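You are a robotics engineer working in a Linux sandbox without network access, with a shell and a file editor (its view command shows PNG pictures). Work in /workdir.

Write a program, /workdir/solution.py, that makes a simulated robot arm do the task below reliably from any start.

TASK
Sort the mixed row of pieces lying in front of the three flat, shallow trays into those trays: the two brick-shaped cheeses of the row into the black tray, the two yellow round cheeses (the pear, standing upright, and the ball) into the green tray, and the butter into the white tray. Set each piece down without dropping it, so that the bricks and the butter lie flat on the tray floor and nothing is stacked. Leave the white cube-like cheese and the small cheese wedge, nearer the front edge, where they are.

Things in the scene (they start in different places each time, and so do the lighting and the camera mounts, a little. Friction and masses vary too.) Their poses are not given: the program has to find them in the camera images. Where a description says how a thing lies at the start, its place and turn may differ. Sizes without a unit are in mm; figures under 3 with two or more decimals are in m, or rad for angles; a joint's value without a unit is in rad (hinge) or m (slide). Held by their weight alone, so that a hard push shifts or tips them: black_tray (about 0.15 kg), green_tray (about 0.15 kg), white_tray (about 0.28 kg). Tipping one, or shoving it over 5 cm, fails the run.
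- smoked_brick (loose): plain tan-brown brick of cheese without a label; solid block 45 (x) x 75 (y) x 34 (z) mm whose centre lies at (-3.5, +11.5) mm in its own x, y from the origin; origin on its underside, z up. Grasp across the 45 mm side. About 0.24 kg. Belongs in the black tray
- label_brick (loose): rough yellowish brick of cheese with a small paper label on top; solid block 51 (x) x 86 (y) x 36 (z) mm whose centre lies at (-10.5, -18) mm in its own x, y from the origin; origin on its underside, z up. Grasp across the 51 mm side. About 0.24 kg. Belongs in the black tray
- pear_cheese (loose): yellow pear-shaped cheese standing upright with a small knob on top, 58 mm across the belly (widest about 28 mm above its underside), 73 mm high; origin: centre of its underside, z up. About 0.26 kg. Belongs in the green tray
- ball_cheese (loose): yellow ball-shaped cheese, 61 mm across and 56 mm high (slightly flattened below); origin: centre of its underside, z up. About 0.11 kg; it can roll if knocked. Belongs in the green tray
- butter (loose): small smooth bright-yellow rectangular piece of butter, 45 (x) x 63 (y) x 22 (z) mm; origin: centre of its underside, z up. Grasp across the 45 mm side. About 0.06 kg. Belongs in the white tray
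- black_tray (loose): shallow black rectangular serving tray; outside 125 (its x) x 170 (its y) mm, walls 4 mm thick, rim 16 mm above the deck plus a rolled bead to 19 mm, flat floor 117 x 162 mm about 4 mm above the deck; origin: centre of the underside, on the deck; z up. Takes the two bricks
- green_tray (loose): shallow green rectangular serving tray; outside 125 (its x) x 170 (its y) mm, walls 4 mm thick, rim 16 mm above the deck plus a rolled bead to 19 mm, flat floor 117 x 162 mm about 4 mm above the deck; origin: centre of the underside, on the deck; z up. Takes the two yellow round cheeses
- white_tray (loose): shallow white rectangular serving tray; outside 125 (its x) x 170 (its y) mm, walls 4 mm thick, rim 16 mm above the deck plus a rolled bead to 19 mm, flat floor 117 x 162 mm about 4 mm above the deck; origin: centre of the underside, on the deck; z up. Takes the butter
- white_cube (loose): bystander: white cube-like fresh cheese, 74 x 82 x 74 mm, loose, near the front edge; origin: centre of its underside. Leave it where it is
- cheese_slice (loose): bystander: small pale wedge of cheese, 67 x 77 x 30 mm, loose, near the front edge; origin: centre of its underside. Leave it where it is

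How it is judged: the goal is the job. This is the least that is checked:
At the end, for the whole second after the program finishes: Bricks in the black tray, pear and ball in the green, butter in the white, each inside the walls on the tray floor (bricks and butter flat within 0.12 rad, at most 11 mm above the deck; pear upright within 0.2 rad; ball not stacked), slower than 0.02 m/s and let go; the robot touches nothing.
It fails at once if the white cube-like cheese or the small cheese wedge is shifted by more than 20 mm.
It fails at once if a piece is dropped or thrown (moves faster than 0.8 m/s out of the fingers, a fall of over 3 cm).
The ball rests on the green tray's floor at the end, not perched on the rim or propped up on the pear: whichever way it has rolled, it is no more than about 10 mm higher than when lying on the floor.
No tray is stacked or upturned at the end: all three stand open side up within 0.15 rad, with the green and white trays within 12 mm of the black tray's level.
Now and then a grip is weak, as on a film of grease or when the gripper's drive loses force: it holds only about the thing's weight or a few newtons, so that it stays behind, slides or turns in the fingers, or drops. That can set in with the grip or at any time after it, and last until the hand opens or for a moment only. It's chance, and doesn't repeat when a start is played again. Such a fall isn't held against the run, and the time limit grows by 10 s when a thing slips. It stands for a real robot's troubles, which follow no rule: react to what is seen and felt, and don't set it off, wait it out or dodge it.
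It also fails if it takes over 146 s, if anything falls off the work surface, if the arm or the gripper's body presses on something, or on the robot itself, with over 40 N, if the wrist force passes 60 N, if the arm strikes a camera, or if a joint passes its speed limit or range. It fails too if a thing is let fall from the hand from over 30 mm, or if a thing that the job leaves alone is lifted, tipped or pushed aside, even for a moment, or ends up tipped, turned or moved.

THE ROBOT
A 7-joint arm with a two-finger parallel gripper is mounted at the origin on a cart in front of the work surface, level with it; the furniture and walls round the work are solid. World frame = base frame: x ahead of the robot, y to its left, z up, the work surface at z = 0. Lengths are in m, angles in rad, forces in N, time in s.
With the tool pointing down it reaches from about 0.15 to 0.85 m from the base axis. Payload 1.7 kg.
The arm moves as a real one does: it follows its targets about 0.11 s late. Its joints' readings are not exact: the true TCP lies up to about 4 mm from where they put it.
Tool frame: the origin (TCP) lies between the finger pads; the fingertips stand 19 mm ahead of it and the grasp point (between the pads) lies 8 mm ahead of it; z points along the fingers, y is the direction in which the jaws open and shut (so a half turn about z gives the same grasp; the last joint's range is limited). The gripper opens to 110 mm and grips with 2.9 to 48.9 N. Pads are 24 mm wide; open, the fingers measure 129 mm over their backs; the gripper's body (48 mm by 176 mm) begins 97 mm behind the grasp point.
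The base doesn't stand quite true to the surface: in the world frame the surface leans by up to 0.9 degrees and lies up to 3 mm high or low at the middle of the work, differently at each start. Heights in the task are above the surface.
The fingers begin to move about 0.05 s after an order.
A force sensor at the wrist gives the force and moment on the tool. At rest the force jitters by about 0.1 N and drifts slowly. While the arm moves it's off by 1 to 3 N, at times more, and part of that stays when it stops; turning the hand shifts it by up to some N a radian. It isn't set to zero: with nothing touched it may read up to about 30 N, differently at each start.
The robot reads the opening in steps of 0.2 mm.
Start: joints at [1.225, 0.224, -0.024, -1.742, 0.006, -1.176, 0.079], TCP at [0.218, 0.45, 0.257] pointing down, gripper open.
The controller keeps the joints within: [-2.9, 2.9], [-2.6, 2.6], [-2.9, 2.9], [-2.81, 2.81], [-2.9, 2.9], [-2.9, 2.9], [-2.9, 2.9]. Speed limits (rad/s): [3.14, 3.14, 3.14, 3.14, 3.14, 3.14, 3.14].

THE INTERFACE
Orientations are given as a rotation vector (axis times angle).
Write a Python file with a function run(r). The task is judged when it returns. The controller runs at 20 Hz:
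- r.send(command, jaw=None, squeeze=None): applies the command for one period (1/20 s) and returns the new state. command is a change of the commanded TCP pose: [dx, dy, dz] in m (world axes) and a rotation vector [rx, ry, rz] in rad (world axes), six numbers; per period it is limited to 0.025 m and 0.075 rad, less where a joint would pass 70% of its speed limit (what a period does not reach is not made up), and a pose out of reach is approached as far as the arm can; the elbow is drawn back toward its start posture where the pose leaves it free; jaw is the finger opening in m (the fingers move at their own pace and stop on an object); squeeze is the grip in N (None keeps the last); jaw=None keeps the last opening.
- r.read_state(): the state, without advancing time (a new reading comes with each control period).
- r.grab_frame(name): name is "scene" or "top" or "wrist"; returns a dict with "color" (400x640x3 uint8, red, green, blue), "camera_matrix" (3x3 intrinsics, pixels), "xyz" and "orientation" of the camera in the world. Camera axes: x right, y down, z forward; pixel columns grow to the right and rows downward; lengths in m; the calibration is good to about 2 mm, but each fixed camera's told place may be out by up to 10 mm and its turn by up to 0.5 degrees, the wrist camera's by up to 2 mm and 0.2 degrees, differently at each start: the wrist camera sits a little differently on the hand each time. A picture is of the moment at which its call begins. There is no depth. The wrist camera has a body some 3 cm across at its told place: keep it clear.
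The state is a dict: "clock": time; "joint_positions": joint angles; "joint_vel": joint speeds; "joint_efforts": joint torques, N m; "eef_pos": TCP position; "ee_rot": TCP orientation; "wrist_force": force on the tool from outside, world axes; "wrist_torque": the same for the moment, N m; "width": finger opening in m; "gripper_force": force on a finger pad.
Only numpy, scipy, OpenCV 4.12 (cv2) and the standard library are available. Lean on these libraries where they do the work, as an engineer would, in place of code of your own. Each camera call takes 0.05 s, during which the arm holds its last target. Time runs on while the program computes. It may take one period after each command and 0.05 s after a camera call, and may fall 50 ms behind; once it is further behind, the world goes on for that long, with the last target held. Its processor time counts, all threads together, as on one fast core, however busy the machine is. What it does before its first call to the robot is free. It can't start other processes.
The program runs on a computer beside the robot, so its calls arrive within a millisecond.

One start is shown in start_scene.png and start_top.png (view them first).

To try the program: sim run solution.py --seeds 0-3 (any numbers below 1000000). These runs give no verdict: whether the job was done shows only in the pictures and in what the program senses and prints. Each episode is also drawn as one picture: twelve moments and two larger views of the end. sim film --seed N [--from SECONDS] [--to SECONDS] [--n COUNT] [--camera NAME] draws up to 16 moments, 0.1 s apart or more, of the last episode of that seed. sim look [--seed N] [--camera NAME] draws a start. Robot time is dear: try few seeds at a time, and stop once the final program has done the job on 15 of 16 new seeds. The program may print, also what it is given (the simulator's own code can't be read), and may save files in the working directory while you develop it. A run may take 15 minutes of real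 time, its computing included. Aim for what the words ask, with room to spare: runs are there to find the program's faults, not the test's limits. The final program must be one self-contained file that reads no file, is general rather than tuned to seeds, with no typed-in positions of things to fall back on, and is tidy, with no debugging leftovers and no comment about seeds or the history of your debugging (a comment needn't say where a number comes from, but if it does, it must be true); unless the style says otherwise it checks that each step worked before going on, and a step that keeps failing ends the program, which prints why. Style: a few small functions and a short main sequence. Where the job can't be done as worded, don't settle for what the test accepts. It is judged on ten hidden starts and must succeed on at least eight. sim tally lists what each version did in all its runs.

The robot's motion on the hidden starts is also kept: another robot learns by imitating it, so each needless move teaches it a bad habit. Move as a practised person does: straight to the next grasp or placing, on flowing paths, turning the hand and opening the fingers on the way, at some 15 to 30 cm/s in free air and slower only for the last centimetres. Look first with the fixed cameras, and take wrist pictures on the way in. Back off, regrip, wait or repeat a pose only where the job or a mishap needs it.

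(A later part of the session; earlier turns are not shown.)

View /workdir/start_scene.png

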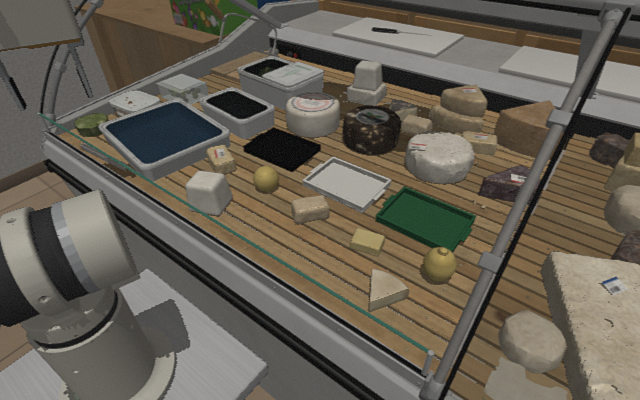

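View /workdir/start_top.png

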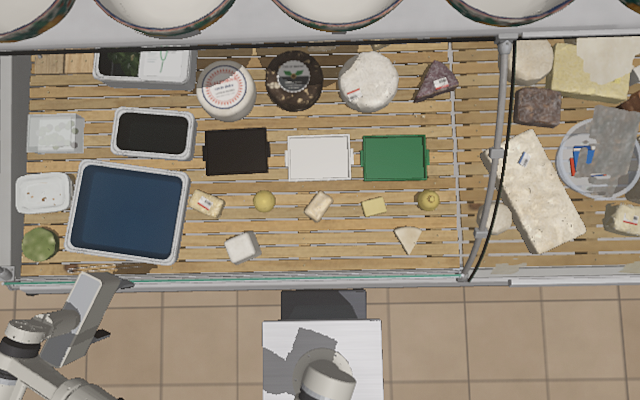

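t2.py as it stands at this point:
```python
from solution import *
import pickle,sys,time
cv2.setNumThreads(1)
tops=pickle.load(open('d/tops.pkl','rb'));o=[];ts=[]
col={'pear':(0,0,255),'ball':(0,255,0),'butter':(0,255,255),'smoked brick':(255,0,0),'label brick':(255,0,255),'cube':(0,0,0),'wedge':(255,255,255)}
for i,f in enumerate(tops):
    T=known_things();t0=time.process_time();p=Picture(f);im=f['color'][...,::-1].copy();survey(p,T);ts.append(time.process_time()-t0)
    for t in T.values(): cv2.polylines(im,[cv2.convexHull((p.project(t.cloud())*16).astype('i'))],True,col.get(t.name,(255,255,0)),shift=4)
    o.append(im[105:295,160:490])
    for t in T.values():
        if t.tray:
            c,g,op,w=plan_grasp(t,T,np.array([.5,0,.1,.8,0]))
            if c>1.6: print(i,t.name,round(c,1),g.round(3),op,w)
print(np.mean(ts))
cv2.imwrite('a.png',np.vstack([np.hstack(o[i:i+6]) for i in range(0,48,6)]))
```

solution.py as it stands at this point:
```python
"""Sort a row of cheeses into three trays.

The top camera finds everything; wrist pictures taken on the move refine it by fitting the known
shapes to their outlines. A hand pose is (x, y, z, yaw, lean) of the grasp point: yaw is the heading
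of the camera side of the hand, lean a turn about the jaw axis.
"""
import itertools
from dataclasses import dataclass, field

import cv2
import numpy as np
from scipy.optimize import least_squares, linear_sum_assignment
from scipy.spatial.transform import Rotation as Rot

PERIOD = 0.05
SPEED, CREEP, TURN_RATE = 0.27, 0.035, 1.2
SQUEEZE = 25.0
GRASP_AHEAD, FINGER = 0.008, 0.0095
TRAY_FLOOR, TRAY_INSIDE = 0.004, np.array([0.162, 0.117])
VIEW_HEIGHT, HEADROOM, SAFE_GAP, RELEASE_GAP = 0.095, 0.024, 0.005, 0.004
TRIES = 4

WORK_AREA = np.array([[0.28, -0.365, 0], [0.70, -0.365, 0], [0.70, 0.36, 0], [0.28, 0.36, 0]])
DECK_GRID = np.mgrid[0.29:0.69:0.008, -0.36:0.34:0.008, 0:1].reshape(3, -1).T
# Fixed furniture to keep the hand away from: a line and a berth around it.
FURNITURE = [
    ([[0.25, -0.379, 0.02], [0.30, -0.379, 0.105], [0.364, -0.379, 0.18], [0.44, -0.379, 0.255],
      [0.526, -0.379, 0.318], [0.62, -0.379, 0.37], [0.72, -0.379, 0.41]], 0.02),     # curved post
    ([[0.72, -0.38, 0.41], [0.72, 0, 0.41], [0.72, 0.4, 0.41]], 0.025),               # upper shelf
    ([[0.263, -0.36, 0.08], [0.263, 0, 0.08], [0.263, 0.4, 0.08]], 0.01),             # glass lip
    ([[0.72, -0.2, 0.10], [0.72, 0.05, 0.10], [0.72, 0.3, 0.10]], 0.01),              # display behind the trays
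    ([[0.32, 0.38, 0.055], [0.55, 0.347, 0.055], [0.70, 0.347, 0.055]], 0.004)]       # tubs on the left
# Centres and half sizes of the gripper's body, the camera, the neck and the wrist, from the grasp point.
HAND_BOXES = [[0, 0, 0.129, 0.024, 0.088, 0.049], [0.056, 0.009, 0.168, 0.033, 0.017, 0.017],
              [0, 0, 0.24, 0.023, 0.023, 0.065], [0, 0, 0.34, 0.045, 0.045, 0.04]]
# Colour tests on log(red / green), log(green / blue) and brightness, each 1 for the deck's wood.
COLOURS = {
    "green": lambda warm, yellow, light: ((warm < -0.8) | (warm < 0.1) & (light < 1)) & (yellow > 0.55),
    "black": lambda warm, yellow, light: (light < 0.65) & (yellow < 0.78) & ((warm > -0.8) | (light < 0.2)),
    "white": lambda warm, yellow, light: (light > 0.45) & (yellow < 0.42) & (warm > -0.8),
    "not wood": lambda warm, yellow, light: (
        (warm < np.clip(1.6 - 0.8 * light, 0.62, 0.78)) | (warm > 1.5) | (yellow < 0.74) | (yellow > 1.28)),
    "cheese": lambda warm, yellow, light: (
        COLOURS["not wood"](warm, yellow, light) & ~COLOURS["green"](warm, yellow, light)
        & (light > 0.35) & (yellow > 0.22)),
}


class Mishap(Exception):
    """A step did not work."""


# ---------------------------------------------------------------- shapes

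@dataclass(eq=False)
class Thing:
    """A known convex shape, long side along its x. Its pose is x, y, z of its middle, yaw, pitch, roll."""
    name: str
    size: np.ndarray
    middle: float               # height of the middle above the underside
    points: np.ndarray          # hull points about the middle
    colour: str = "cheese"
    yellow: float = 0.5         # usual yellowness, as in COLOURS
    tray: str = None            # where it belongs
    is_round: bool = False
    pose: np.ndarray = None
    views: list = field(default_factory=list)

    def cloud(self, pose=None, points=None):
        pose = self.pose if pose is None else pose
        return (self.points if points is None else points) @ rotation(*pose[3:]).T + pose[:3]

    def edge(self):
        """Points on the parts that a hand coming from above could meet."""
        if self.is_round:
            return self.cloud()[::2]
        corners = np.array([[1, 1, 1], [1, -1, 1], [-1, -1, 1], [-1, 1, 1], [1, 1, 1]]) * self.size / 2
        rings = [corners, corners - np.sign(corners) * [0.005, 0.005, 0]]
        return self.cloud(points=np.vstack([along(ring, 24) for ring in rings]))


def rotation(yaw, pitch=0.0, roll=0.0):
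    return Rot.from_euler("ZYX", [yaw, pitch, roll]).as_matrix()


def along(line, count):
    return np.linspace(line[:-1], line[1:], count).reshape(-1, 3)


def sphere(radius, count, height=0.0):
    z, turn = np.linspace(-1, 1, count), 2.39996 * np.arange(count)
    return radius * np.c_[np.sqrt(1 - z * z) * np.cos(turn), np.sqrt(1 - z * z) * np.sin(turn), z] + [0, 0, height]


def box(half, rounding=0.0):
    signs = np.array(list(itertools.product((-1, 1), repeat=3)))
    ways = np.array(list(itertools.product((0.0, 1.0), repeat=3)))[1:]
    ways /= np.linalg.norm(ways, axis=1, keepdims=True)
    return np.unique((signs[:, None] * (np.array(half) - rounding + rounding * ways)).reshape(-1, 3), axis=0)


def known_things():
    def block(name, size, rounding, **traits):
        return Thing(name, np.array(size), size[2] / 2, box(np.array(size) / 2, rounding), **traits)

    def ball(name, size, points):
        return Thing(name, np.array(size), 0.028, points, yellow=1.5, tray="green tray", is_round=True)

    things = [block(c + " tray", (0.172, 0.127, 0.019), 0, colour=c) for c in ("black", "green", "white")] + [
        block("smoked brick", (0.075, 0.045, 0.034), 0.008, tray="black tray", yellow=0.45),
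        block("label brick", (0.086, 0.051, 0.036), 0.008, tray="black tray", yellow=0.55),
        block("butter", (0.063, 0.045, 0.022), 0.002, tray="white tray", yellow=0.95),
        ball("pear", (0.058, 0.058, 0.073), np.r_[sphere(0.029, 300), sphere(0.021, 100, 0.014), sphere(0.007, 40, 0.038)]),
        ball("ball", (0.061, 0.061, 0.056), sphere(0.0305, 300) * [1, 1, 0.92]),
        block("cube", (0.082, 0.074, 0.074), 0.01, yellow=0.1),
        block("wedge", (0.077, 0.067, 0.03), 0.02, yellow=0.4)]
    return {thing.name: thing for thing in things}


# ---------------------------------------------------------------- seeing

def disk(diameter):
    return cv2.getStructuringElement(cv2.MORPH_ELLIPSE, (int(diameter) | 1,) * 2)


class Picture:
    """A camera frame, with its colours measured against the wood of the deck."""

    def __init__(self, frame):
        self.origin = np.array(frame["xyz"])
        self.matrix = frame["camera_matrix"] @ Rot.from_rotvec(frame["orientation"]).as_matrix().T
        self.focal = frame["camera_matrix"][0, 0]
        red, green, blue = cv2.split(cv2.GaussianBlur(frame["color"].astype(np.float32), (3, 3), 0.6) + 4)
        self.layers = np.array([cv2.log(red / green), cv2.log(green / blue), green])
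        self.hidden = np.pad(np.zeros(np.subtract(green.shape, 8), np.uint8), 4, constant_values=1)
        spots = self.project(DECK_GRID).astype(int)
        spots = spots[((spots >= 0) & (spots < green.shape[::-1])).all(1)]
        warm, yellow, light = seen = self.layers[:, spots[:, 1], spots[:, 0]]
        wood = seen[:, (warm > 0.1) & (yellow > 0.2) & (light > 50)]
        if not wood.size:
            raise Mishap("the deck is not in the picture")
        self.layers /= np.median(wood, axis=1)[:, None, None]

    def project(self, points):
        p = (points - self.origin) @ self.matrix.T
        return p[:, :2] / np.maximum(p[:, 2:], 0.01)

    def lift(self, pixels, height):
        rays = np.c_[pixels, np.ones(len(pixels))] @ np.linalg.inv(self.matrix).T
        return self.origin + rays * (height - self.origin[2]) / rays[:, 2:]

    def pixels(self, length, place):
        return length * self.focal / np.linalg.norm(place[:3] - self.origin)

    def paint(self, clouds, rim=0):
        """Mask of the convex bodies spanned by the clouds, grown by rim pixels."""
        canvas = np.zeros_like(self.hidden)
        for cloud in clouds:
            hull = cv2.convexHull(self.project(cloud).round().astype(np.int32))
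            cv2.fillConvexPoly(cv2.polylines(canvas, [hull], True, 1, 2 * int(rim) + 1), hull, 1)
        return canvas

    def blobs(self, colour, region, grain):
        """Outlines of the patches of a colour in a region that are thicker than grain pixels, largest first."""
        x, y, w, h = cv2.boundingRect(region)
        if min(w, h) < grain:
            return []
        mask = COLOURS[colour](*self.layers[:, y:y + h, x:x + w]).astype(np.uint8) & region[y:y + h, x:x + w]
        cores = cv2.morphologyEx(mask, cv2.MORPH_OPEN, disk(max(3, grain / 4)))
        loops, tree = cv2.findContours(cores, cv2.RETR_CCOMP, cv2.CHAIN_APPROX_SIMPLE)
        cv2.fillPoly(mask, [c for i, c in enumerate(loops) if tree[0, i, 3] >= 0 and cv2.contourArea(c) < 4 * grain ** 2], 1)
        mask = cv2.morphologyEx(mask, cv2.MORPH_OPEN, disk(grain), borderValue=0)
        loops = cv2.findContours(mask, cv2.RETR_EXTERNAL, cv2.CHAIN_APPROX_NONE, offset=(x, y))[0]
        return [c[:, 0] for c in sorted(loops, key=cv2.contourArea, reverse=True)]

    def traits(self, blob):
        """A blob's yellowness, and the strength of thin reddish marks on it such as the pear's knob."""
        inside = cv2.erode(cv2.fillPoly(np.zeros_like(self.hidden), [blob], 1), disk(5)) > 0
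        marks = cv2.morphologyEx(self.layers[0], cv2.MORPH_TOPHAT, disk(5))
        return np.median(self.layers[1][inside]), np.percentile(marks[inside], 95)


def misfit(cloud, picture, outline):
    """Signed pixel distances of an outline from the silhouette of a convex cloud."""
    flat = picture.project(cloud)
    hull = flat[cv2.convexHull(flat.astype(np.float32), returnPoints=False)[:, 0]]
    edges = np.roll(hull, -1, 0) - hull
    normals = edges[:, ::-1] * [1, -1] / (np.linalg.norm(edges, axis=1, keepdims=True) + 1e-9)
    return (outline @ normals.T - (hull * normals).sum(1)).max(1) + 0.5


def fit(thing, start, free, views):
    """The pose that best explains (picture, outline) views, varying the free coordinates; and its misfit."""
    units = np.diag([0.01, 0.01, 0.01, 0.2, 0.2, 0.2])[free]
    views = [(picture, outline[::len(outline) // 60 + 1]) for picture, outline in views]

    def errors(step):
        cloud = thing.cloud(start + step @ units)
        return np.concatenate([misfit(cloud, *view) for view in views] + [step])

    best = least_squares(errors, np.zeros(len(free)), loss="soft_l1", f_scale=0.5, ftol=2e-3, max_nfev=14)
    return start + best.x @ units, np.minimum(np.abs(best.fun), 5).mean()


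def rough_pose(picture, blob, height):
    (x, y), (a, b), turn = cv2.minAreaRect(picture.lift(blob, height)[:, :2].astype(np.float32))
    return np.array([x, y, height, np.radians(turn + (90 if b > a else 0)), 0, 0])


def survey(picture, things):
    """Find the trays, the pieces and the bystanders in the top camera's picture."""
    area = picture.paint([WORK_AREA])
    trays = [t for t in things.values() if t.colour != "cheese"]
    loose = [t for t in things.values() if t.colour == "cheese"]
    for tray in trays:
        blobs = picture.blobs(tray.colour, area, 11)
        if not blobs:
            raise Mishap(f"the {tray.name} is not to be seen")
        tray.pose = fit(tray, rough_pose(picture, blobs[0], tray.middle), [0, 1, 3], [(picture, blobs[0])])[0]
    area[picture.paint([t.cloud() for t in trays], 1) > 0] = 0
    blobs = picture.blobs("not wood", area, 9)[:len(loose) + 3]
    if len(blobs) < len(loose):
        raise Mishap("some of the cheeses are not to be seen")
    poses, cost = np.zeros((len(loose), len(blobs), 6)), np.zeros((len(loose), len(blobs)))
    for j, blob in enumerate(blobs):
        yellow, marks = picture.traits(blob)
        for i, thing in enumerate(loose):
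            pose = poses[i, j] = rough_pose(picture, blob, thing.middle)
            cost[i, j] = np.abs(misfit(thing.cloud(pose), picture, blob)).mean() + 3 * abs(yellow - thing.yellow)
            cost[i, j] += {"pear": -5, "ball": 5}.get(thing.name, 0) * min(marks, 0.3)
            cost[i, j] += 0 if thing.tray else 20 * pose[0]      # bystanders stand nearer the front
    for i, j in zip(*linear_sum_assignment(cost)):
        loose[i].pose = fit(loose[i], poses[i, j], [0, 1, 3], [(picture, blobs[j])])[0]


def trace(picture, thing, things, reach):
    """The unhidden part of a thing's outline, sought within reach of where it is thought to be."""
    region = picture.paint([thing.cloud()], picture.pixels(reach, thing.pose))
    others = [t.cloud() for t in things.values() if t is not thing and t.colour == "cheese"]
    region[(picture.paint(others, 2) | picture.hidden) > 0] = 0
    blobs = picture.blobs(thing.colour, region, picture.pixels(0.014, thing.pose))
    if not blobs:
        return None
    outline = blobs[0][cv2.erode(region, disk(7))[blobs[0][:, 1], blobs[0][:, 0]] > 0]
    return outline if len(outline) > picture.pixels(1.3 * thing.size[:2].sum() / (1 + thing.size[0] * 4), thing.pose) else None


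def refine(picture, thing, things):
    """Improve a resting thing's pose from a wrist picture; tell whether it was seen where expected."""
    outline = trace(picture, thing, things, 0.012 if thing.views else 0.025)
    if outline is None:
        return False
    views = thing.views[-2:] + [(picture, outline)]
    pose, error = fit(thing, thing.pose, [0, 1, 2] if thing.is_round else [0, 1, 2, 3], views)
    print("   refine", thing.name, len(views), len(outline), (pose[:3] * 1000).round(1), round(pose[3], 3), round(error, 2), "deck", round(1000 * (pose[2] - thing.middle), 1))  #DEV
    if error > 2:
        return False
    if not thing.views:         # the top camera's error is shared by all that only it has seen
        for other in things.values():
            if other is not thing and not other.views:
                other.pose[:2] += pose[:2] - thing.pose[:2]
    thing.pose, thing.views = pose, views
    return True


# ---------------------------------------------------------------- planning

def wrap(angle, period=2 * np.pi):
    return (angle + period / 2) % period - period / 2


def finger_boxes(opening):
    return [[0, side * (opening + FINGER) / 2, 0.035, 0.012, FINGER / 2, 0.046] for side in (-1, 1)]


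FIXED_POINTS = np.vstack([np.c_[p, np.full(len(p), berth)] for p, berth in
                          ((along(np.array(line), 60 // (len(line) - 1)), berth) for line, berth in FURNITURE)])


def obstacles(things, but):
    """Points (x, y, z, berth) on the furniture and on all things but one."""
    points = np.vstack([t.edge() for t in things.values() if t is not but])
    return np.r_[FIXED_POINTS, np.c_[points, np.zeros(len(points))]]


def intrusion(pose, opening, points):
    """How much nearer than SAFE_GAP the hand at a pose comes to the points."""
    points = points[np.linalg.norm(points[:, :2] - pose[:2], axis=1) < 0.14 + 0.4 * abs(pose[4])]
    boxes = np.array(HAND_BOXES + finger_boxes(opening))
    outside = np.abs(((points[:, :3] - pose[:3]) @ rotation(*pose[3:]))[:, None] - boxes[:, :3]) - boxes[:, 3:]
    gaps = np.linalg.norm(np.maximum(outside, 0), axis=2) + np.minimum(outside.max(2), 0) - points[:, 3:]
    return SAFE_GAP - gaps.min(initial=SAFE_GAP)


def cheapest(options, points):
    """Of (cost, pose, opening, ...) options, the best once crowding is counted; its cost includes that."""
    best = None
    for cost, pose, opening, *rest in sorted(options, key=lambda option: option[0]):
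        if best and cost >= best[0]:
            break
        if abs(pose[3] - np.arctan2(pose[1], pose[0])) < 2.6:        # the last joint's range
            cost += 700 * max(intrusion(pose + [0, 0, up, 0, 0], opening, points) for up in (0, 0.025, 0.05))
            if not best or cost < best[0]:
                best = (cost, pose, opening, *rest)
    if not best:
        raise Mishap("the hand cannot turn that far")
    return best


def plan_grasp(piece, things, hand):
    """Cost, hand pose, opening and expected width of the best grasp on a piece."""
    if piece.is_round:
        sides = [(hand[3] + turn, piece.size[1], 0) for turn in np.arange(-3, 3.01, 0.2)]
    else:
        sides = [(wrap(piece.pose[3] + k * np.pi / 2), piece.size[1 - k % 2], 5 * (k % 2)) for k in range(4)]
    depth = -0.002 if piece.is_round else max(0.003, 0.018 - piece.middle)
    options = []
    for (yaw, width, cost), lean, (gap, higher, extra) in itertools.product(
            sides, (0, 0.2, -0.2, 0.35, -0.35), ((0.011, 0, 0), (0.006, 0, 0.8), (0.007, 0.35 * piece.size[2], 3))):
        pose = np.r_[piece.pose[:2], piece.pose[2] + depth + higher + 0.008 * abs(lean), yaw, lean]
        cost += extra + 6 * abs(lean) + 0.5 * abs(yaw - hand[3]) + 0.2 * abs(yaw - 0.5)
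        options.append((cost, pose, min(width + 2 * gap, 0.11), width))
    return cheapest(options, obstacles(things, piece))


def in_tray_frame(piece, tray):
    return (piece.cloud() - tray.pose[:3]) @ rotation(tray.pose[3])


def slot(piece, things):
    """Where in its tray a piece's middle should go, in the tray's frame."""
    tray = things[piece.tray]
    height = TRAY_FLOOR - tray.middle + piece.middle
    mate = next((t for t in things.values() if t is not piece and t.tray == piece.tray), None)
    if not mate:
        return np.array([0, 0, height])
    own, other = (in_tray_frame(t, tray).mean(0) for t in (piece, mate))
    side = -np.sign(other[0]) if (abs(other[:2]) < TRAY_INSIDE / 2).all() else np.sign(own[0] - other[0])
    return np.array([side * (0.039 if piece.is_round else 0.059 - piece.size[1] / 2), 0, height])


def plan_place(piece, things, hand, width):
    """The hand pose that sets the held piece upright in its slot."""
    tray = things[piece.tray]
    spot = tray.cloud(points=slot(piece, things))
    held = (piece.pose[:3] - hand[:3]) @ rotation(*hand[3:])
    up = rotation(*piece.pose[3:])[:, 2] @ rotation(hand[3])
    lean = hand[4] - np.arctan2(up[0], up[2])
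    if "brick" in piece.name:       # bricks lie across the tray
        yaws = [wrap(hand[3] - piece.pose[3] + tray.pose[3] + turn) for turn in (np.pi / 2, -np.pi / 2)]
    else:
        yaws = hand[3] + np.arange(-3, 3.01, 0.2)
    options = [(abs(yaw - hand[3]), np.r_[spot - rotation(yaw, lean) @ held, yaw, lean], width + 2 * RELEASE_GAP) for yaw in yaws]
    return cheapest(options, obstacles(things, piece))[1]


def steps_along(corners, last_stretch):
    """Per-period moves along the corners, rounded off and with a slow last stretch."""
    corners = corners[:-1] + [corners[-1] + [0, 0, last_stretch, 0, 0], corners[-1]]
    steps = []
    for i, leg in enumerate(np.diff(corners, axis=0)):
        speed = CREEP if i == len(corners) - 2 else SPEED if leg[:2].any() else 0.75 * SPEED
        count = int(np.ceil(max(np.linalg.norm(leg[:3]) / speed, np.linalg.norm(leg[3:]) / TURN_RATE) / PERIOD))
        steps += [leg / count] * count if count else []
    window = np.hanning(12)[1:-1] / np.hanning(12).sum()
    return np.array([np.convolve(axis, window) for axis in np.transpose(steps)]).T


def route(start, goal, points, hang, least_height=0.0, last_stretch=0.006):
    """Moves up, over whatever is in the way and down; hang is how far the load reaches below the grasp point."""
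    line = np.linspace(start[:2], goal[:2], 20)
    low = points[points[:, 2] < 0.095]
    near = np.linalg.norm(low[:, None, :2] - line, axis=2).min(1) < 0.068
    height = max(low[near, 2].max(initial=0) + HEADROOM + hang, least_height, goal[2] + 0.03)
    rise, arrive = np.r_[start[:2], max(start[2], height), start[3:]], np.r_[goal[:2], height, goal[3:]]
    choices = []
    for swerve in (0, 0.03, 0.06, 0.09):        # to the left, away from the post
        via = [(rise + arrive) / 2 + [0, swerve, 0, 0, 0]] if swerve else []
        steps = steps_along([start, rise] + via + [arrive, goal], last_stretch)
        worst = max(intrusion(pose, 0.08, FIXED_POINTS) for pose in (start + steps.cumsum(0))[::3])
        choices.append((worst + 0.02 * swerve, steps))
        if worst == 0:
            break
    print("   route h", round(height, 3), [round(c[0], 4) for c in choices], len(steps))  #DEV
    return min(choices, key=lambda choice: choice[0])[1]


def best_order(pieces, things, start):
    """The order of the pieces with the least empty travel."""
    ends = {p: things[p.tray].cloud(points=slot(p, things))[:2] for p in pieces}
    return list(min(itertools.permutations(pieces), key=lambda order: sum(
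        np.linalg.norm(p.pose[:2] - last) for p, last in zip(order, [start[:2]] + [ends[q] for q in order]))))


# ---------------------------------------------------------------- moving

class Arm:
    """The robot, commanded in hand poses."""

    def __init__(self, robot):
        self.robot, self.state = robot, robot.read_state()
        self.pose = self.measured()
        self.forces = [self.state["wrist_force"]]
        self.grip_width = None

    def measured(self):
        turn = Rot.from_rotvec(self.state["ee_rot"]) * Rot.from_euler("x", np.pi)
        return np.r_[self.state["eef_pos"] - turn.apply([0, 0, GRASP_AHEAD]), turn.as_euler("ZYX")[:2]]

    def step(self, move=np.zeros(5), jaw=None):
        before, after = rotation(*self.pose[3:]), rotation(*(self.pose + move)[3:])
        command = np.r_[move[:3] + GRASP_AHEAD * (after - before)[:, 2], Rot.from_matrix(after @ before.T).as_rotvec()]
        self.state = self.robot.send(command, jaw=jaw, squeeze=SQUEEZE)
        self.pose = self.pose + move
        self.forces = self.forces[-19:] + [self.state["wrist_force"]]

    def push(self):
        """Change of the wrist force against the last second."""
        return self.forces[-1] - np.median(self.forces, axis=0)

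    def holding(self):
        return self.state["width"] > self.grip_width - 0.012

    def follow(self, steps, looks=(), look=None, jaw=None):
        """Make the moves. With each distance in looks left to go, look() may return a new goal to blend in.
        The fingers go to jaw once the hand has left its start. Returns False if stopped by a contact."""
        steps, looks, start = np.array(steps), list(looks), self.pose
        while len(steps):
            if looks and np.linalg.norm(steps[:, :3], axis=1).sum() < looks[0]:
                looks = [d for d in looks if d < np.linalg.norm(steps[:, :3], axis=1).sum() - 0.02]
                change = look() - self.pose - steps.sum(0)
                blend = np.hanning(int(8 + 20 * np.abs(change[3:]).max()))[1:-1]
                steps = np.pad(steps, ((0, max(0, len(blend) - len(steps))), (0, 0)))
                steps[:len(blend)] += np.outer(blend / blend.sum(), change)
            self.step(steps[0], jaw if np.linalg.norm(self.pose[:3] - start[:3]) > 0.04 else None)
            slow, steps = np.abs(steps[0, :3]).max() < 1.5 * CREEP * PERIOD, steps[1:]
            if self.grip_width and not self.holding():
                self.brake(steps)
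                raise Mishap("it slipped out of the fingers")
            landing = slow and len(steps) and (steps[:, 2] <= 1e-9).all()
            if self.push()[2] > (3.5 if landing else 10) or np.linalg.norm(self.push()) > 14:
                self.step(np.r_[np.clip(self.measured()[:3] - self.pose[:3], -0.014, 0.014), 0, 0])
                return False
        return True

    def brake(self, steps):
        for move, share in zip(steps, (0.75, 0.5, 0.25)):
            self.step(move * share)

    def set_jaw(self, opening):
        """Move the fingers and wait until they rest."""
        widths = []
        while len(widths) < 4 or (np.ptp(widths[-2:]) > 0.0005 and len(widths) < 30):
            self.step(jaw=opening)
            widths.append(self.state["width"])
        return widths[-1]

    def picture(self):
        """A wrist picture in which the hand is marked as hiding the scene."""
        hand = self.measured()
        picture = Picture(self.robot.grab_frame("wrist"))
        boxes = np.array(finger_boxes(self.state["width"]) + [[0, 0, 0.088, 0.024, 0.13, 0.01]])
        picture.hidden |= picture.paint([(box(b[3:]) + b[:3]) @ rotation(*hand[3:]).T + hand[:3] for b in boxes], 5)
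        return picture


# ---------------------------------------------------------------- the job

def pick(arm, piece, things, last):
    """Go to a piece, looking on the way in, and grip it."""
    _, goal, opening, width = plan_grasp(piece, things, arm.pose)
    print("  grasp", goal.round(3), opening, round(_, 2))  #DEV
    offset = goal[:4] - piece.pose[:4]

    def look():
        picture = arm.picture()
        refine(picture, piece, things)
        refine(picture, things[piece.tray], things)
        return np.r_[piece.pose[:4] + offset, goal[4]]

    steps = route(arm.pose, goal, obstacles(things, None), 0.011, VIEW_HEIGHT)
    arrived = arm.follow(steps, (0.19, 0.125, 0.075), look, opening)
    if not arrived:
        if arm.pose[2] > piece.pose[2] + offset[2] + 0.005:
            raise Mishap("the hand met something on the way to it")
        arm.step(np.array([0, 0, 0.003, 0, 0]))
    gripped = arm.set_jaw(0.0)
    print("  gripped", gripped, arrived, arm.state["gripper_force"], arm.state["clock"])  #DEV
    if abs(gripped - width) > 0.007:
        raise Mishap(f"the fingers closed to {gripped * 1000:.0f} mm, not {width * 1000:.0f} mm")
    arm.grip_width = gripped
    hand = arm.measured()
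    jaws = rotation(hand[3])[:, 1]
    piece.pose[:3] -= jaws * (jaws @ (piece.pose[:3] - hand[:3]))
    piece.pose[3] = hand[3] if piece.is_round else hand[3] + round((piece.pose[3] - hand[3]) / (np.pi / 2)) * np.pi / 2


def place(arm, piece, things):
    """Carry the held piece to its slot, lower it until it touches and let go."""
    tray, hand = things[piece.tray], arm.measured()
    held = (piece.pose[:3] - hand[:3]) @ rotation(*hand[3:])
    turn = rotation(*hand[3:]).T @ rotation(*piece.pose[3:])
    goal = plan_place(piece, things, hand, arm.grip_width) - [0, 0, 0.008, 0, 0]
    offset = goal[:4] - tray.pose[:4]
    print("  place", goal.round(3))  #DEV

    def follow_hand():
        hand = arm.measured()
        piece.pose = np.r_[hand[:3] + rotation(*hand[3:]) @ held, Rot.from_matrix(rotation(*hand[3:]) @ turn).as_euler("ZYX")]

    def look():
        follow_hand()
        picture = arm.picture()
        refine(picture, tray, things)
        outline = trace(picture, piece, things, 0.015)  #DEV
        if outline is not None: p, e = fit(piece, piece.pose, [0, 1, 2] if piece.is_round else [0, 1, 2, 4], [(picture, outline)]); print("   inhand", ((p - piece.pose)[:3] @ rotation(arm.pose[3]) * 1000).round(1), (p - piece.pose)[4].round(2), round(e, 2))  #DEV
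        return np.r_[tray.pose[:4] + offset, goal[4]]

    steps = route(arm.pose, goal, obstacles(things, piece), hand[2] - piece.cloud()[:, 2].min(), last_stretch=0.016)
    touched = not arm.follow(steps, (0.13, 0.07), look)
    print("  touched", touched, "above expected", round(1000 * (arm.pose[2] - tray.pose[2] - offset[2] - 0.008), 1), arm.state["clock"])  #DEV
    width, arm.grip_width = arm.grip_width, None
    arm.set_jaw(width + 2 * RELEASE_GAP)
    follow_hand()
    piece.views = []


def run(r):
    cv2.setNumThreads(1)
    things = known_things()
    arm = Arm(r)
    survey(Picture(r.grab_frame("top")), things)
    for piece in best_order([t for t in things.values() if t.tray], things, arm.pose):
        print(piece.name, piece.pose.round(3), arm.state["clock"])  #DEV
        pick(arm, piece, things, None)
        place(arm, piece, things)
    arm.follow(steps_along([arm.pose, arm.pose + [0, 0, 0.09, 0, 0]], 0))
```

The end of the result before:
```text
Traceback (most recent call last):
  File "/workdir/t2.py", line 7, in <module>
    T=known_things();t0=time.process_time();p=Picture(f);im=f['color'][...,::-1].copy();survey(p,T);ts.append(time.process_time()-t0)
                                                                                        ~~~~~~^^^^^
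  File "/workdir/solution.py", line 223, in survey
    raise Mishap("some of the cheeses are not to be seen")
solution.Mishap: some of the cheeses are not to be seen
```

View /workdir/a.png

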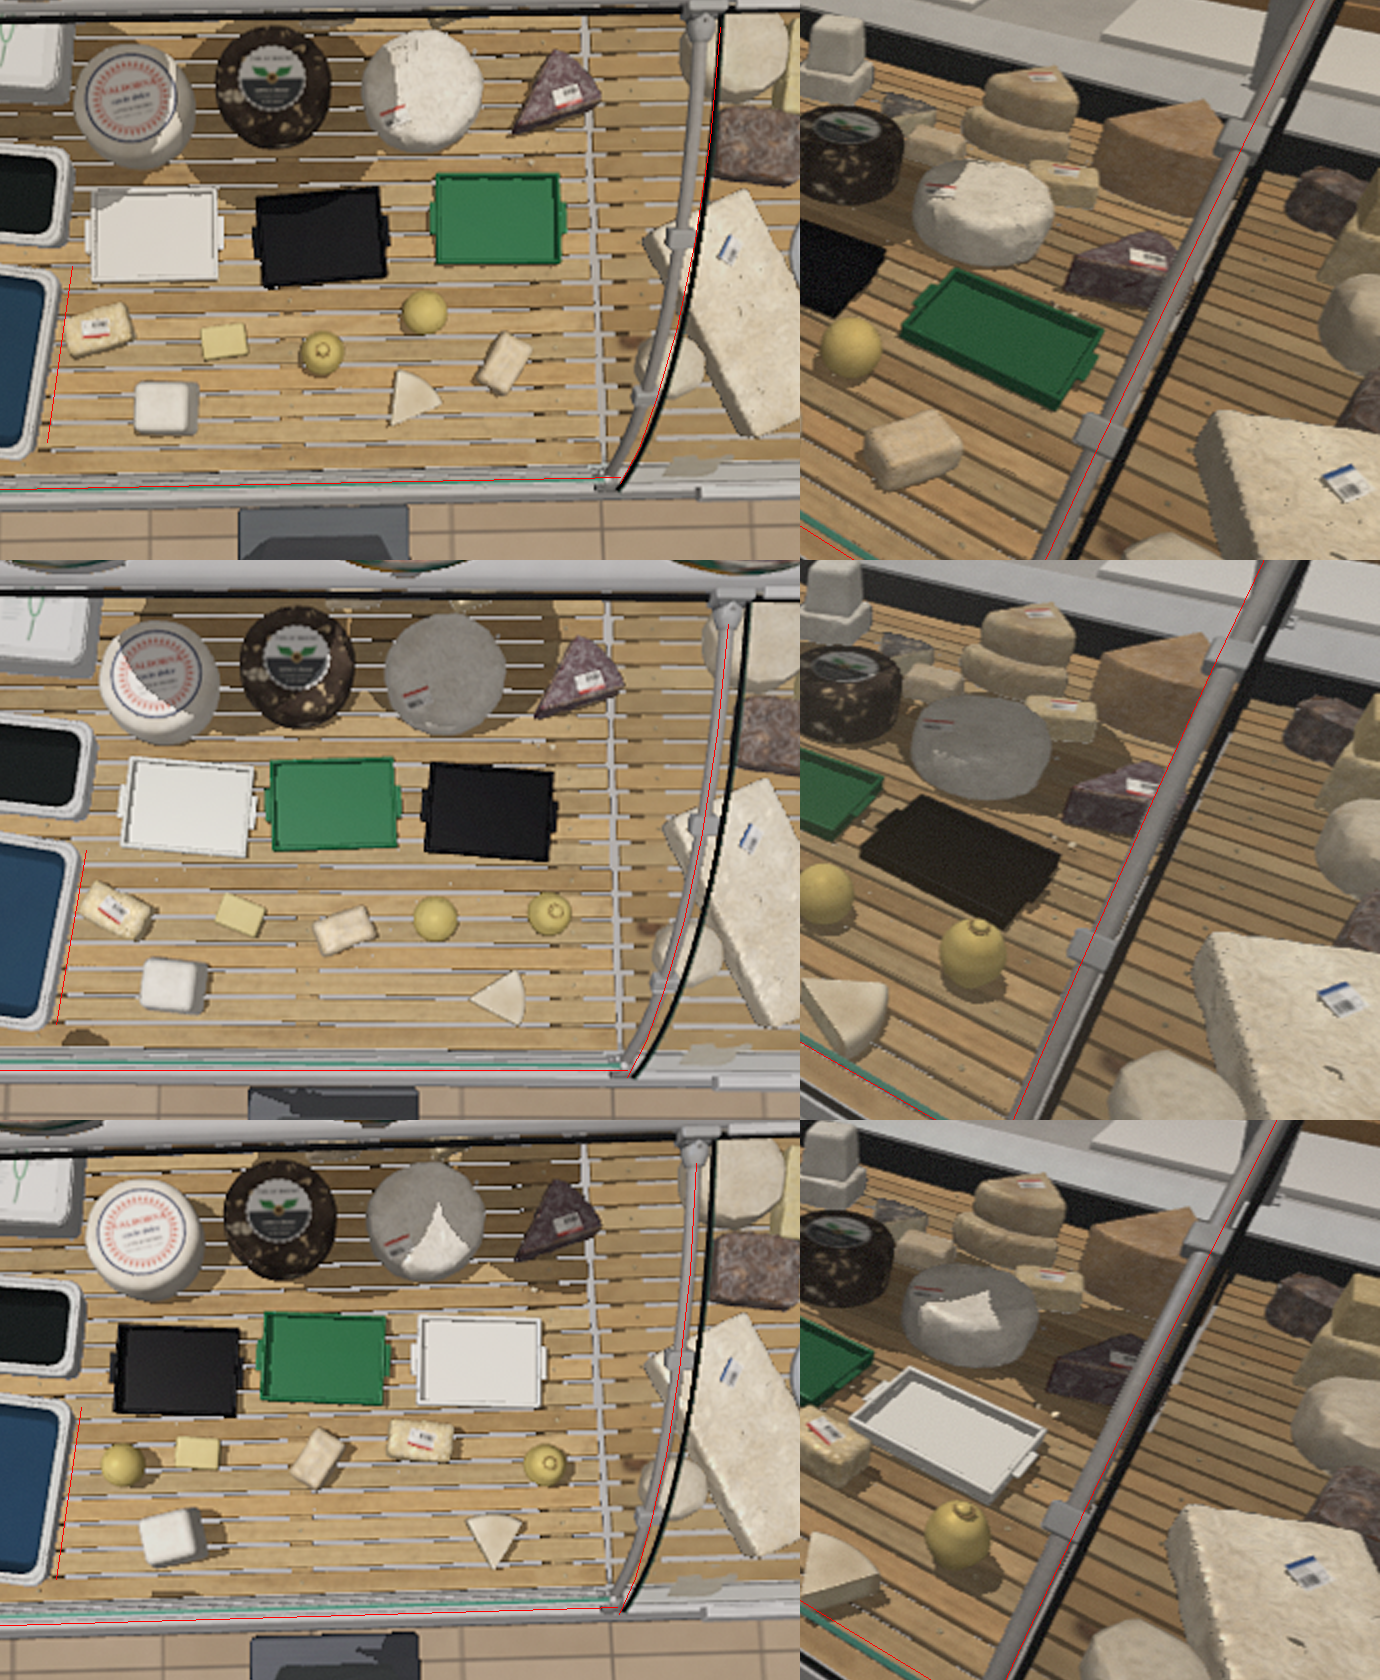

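```bash
cd /workdir; sed -i 's|disk(max(3, grain / 4))|disk(max(5, grain / 3))|; s|< 4 \* grain \*\* 2\]|< grain ** 2]|' solution.py
sed -i 's|;survey(p,T);ts|\n    try: survey(p,T)\n    except Mishap as e:\n        print(i,e);im[COLOURS["not wood"](*p.layers)]=255;o.append(im[105:295,160:490]);continue\n    ts|' t2.py; python3 t2.py
```

View /workdir/a.png

```text
12 butter 6.4 [ 0.456 -0.327  0.02   0.999  0.2  ] 0.08499999999999999 0.063
15 label brick 4.5 [ 0.486 -0.123  0.034  1.405  0.   ] 0.065 0.051
42 pear 4.1 [0.659 0.339 0.028 2.2   0.2  ] 0.08 0.058
0.08294478795833338
```

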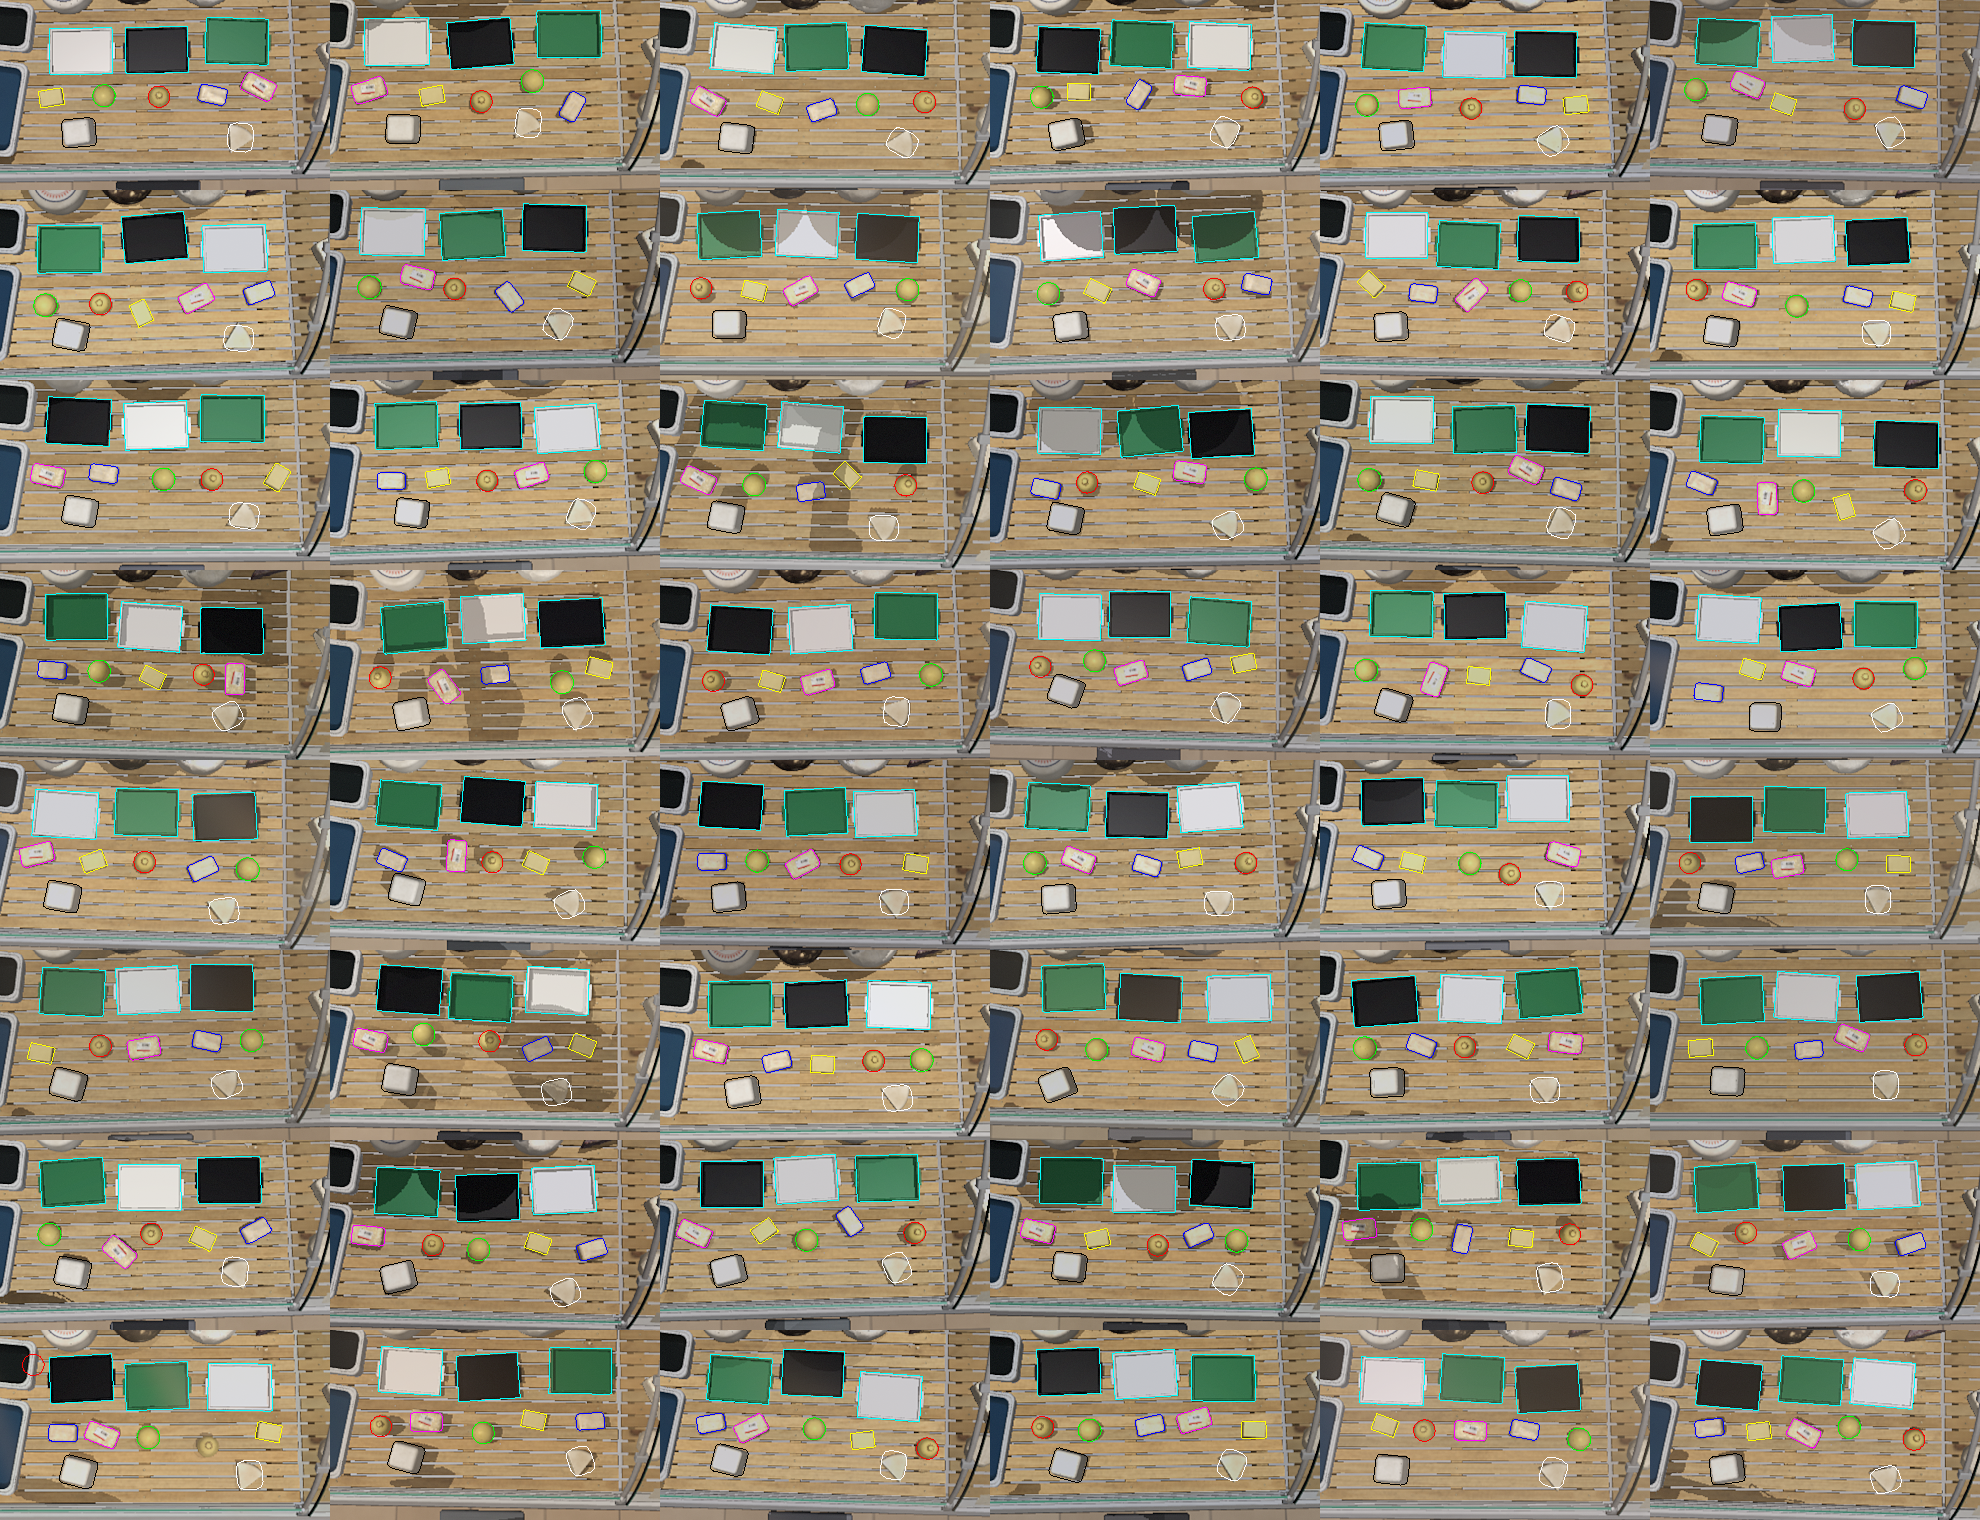

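```bash
cd /workdir; python3 - <<'E'
s=open('solution.py').read()
s=s.replace("| (yellow < 0.74) | (yellow > 1.28)),","| (yellow < 0.74)\n        | (yellow > 1.1) & (warm < 0.74 * yellow)),")
s=s.replace("""    area[picture.paint([t.cloud() for t in trays], 1) > 0] = 0
""","""    area = picture.paint([np.minimum(WORK_AREA, [min(t.pose[0] for t in trays), 1, 1])])
    area[picture.paint([t.cloud() for t in trays], 1) > 0] = 0
""")
open('solution.py','w').write(s)
E
python3 t2.py
cat > mk.py <<'E'
# dev build: solution + recorder
import sys
s=open('solution.py').read()+'''

_run=run
def run(r):
    import pickle,traceback
    rec=dict(st=[],fr=[])
    class P:
        def read_state(s): return r.read_state()
        def send(s,c,jaw=None,squeeze=None):
            st=r.send(c,jaw=jaw,squeeze=squeeze);rec['st'].append((np.array(c),jaw,st));return st
        def grab_frame(s,n):
            f=r.grab_frame(n);rec['fr'].append((n,f,rec['st'][-1][2] if rec['st'] else None));return f
    try: _run(P())
    except Exception: print(traceback.format_exc())
    finally:
        k='%05d'%(int(abs(rec['fr'][0][1]['xyz'][0])*1e7)%100000);print('rec',k)
        pickle.dump(rec,open('/workdir/d/rec%s.pkl'%k,'wb'))
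'''
open('dev.py','w').write(s)
E
python3 mk.py; time sim run dev.py --seeds 3-4
```

```text
12 butter 6.4 [ 0.456 -0.326  0.02   1.009  0.2  ] 0.08499999999999999 0.063
15 label brick 4.5 [ 0.486 -0.123  0.034  1.405  0.   ] 0.065 0.051
0.08396794037500001
seed 3: ran (23.9 s)
  peaks (forces smoothed over 0.04 s; joint_speed as a share of its limit): {'wrist_N': 18.3, 'joint_speed': 0.32}
  printed:
    butter [0.462 0.282 0.011 1.746 0.    0.   ] 0.0
      grasp [0.462 0.282 0.018 1.746 0.   ] 0.067 0.56
       route h 0.115 [np.float64(0.0)] 47
       refine white tray 1 210 [594.6 211.4   9.8] 1.571 0.93 deck 0.3
       refine butter 1 139 [466.2 292.    3.5] 1.746 0.38 deck -7.5
       refine white tray 2 180 [594.8 211.1   9.7] 1.571 1.13 deck 0.2
       refine butter 2 220 [465.6 291.8   3.2] 1.746 0.57 deck -7.8
      gripped 0.045144000000000004 False 24.906010329723358 2.85
      place [ 0.595  0.211  0.019  1.746 -0.   ]
       route h 0.102 [np.float64(0.0)] 47
       refine white tray 3 243 [594.3 211.    9.9] 1.57 1.34 deck 0.4
       refine white tray 3 386 [593.2 211.3  11.1] 1.571 1.53 deck 1.6
      touched False above expected -8.0 5.3
    ball [0.468 0.146 0.028 3.139 0.    0.   ] 5.55
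      grasp [0.468 0.146 0.026 1.745 0.   ] 0.08299999999999999 0.25
       route h 0.109 [np.float64(0.0)] 41
       refine ball 1 169 [466.2 147.7  28.6] 3.139 0.3 deck 0.6
      gripped 0.057893 True 25.001015656343952 8.05
      place [ 6.180e-01 -1.830e-01  2.300e-02  1.745e+00 -1.000e-03]
       route h 0.125 [np.float64(0.0038), np.float64(0.0044), np.float64(0.005), np.float64(0.0056)] 66
       refine green tray 1 258 [ 614.9 -224.3    9.8] 1.52 1.41 deck 0.3
      touched True above expected 3.6 11.0
    smoked brick [ 0.464 -0.151  0.017  1.314  0.     0.   ] 11.25
      grasp [ 0.464 -0.151  0.02   1.314  0.   ] 0.067 0.38
       route h 0.099 [np.float64(0.0)] 40
       refine smoked brick 1 311 [ 474.  -148.8   34. ] 1.354 1.45 deck 17.0
       refine black tray 1 330 [5.928e+02 4.000e-01 5.600e+00] 1.587 1.4 deck -3.9
       refine smoked brick 2 266 [ 470.8 -148.9   29.6] 1.366 1.74 deck 12.6
       refine black tray 2 359 [593.1  -0.    6.8] 1.586 1.38 deck -2.7
       refine smoked brick 3 203 [ 468.7 -149.    26.8] 1.374 1.78 deck 9.8
       refine black tray 3 363 [ 5.935e+02 -4.000e-01  7.900e+00] 1.583 1.64 deck -1.6
      gripped 0.045562000000000005 True 24.964207112789154 13.7
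      place [ 0.593  0.036  0.015  0.012 -0.001]
       route h 0.092 [np.float64(0.0)] 56
      touched True above expected 7.4 13.8
    pear [ 0.46  -0.003  0.028  2.4    0.     0.   ] 14.05
      grasp [ 0.46  -0.003  0.026  1.374  0.   ] 0.08 0.17
       route h 0.108 [np.float64(0.0)] 40
       refine pear 1 289 [460.8  -3.5  17. ] 2.4 2.93 deck -11.0
       refine green tray 2 300 [ 615.  -224.    11.3] 1.518 1.48 deck 1.8
       refine pear 1 213 [461.3  -4.3  31.7] 2.4 0.46 deck 3.7
       refine pear 2 237 [461.3  -4.   29.2] 2.4 1.29 deck 1.2
      gripped 0.056639 True 25.000930451788008 16.5
      place [ 0.613 -0.263  0.024  1.374 -0.002]
       route h 0.115 [np.float64(0.0)] 59
       refine green tray 3 364 [ 615.  -223.8   11.2] 1.516 1.44 deck 1.7
       refine green tray 3 466 [ 615.2 -223.7   10.6] 1.514 1.31 deck 1.1
      touched True above expected 1.9 19.2
    label brick [ 0.487 -0.278  0.018  1.1    0.     0.   ] 19.45
      grasp [ 0.487 -0.278  0.021  1.1    0.   ] 0.073 0.26
       route h 0.115 [np.float64(0.0)] 41
       refine label brick 1 239 [ 477.6 -278.2   -7.9] 0.948 2.91 deck -25.9
       refine label brick 1 150 [ 486.5 -275.9   12.1] 1.031 1.78 deck -5.9
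       refine label brick 2 256 [ 487.9 -275.6   16.5] 1.06 1.68 deck -1.5
      gripped 0.051205 True 24.871121048927307 21.95
      place [ 0.594 -0.034  0.016  0.012 -0.001]
       route h 0.105 [np.float64(0.0)] 56
    Traceback (most recent call last):
      File "/workdir/dev.py", line 552, in run
        try: _run(P())
             ~~~~^^^^^
      File "/workdir/dev.py", line 538, in run
        place(arm, piece, things)
        ~~~~~^^^^^^^^^^^^^^^^^^^^
      File "/workdir/dev.py", line 522, in place
        touched = not arm.follow(steps, (0.13, 0.07), look)
                      ~~~~~~~~~~^^^^^^^^^^^^^^^^^^^^^^^^^^^
      File "/workdir/dev.py", line 441, in follow
        raise Mishap("it slipped out of the fingers")
    program.Mishap: it slipped out of the fingers
    
    rec 78169
seed 4: ran (14.8 s, 0.2 s of it while the program computed)
  peaks (forces smoothed over 0.04 s; joint_speed as a share of its limit): {'wrist_N': 55.03, 'joint_speed': 0.23}
  printed:
    ball [0.442 0.286 0.028 1.559 0.    0.   ] 0.0
      grasp [0.442 0.286 0.026 1.12  0.   ] 0.08299999999999999 0.12
       route h 0.115 [np.float64(0.0)] 45
       refine ball 1 136 [450.7 290.5  32.4] 1.559 0.33 deck 4.4
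       refine green tray 1 268 [603.6 226.3  16.4] 1.553 1.06 deck 6.9
       refine ball 2 140 [452.1 288.6  28.4] 1.559 0.38 deck 0.4
       refine green tray 2 427 [608.7 222.5   5.6] 1.555 1.16 deck -3.9
       refine ball 3 198 [452.2 288.   27.8] 1.559 0.42 deck -0.2
       refine green tray 3 487 [608.1 222.6   6.1] 1.555 1.12 deck -3.4
      gripped 0.057684000000000006 True 25.000680614757584 2.95
      place [ 6.09e-01  2.62e-01  1.90e-02  1.12e+00 -1.00e-03]
       route h 0.125 [np.float64(0.0)] 50
       refine green tray 3 317 [606.5 223.    7.9] 1.555 1.29 deck -1.6
       refine green tray 3 268 [605.6 222.8   8.7] 1.556 1.44 deck -0.8
      touched True above expected -0.5 5.3
    pear [0.451 0.145 0.028 1.497 0.    0.   ] 5.55
      grasp [0.451 0.145 0.026 1.122 0.   ] 0.08 0.12
       route h 0.109 [np.float64(0.0)] 44
       refine green tray 3 478 [605.2 223.2   8.6] 1.553 1.33 deck -0.9
       refine green tray 3 543 [605.1 223.5   8.9] 1.55 1.36 deck -0.6
       refine pear 1 175 [450.9 137.5  20.6] 1.497 1.81 deck -7.4
       refine green tray 3 473 [605.3 223.5   9.3] 1.554 1.18 deck -0.2
      gripped 0.054758 True 24.98578921631161 8.2
      place [ 0.605  0.185  0.023  1.122 -0.002]
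       route h 0.126 [np.float64(0.0)] 51
       refine green tray 3 462 [605.2 223.4   9.6] 1.552 1.26 deck 0.1
       refine green tray 3 462 [605.1 223.3   9.4] 1.554 1.19 deck -0.1
      touched False above expected -8.0 10.85
    butter [0.423 0.029 0.011 0.409 0.    0.   ] 11.1
      grasp [0.423 0.029 0.018 0.409 0.   ] 0.067 0.37
       route h 0.104 [np.float64(0.0)] 48
       refine butter 1 226 [423.1  27.8   2.2] 0.384 0.37 deck -8.8
    Traceback (most recent call last):
      File "/workdir/dev.py", line 552, in run
        try: _run(P())
             ~~~~^^^^^
      File "/workdir/dev.py", line 537, in run
        pick(arm, piece, things, None)
        ~~~~^^^^^^^^^^^^^^^^^^^^^^^^^^
      File "/workdir/dev.py", line 487, in pick
        raise Mishap("the hand met something on the way to it")
    program.Mishap: the hand met something on the way to it
    
    rec 82820
seed 3 drawn, picture: /workdir/pics/film_11_3.png
seed 4 drawn, picture: /workdir/pics/film_11_4.png
2 run

real	1m12.286s
user	0m0.041s
sys	0m0.013s
```

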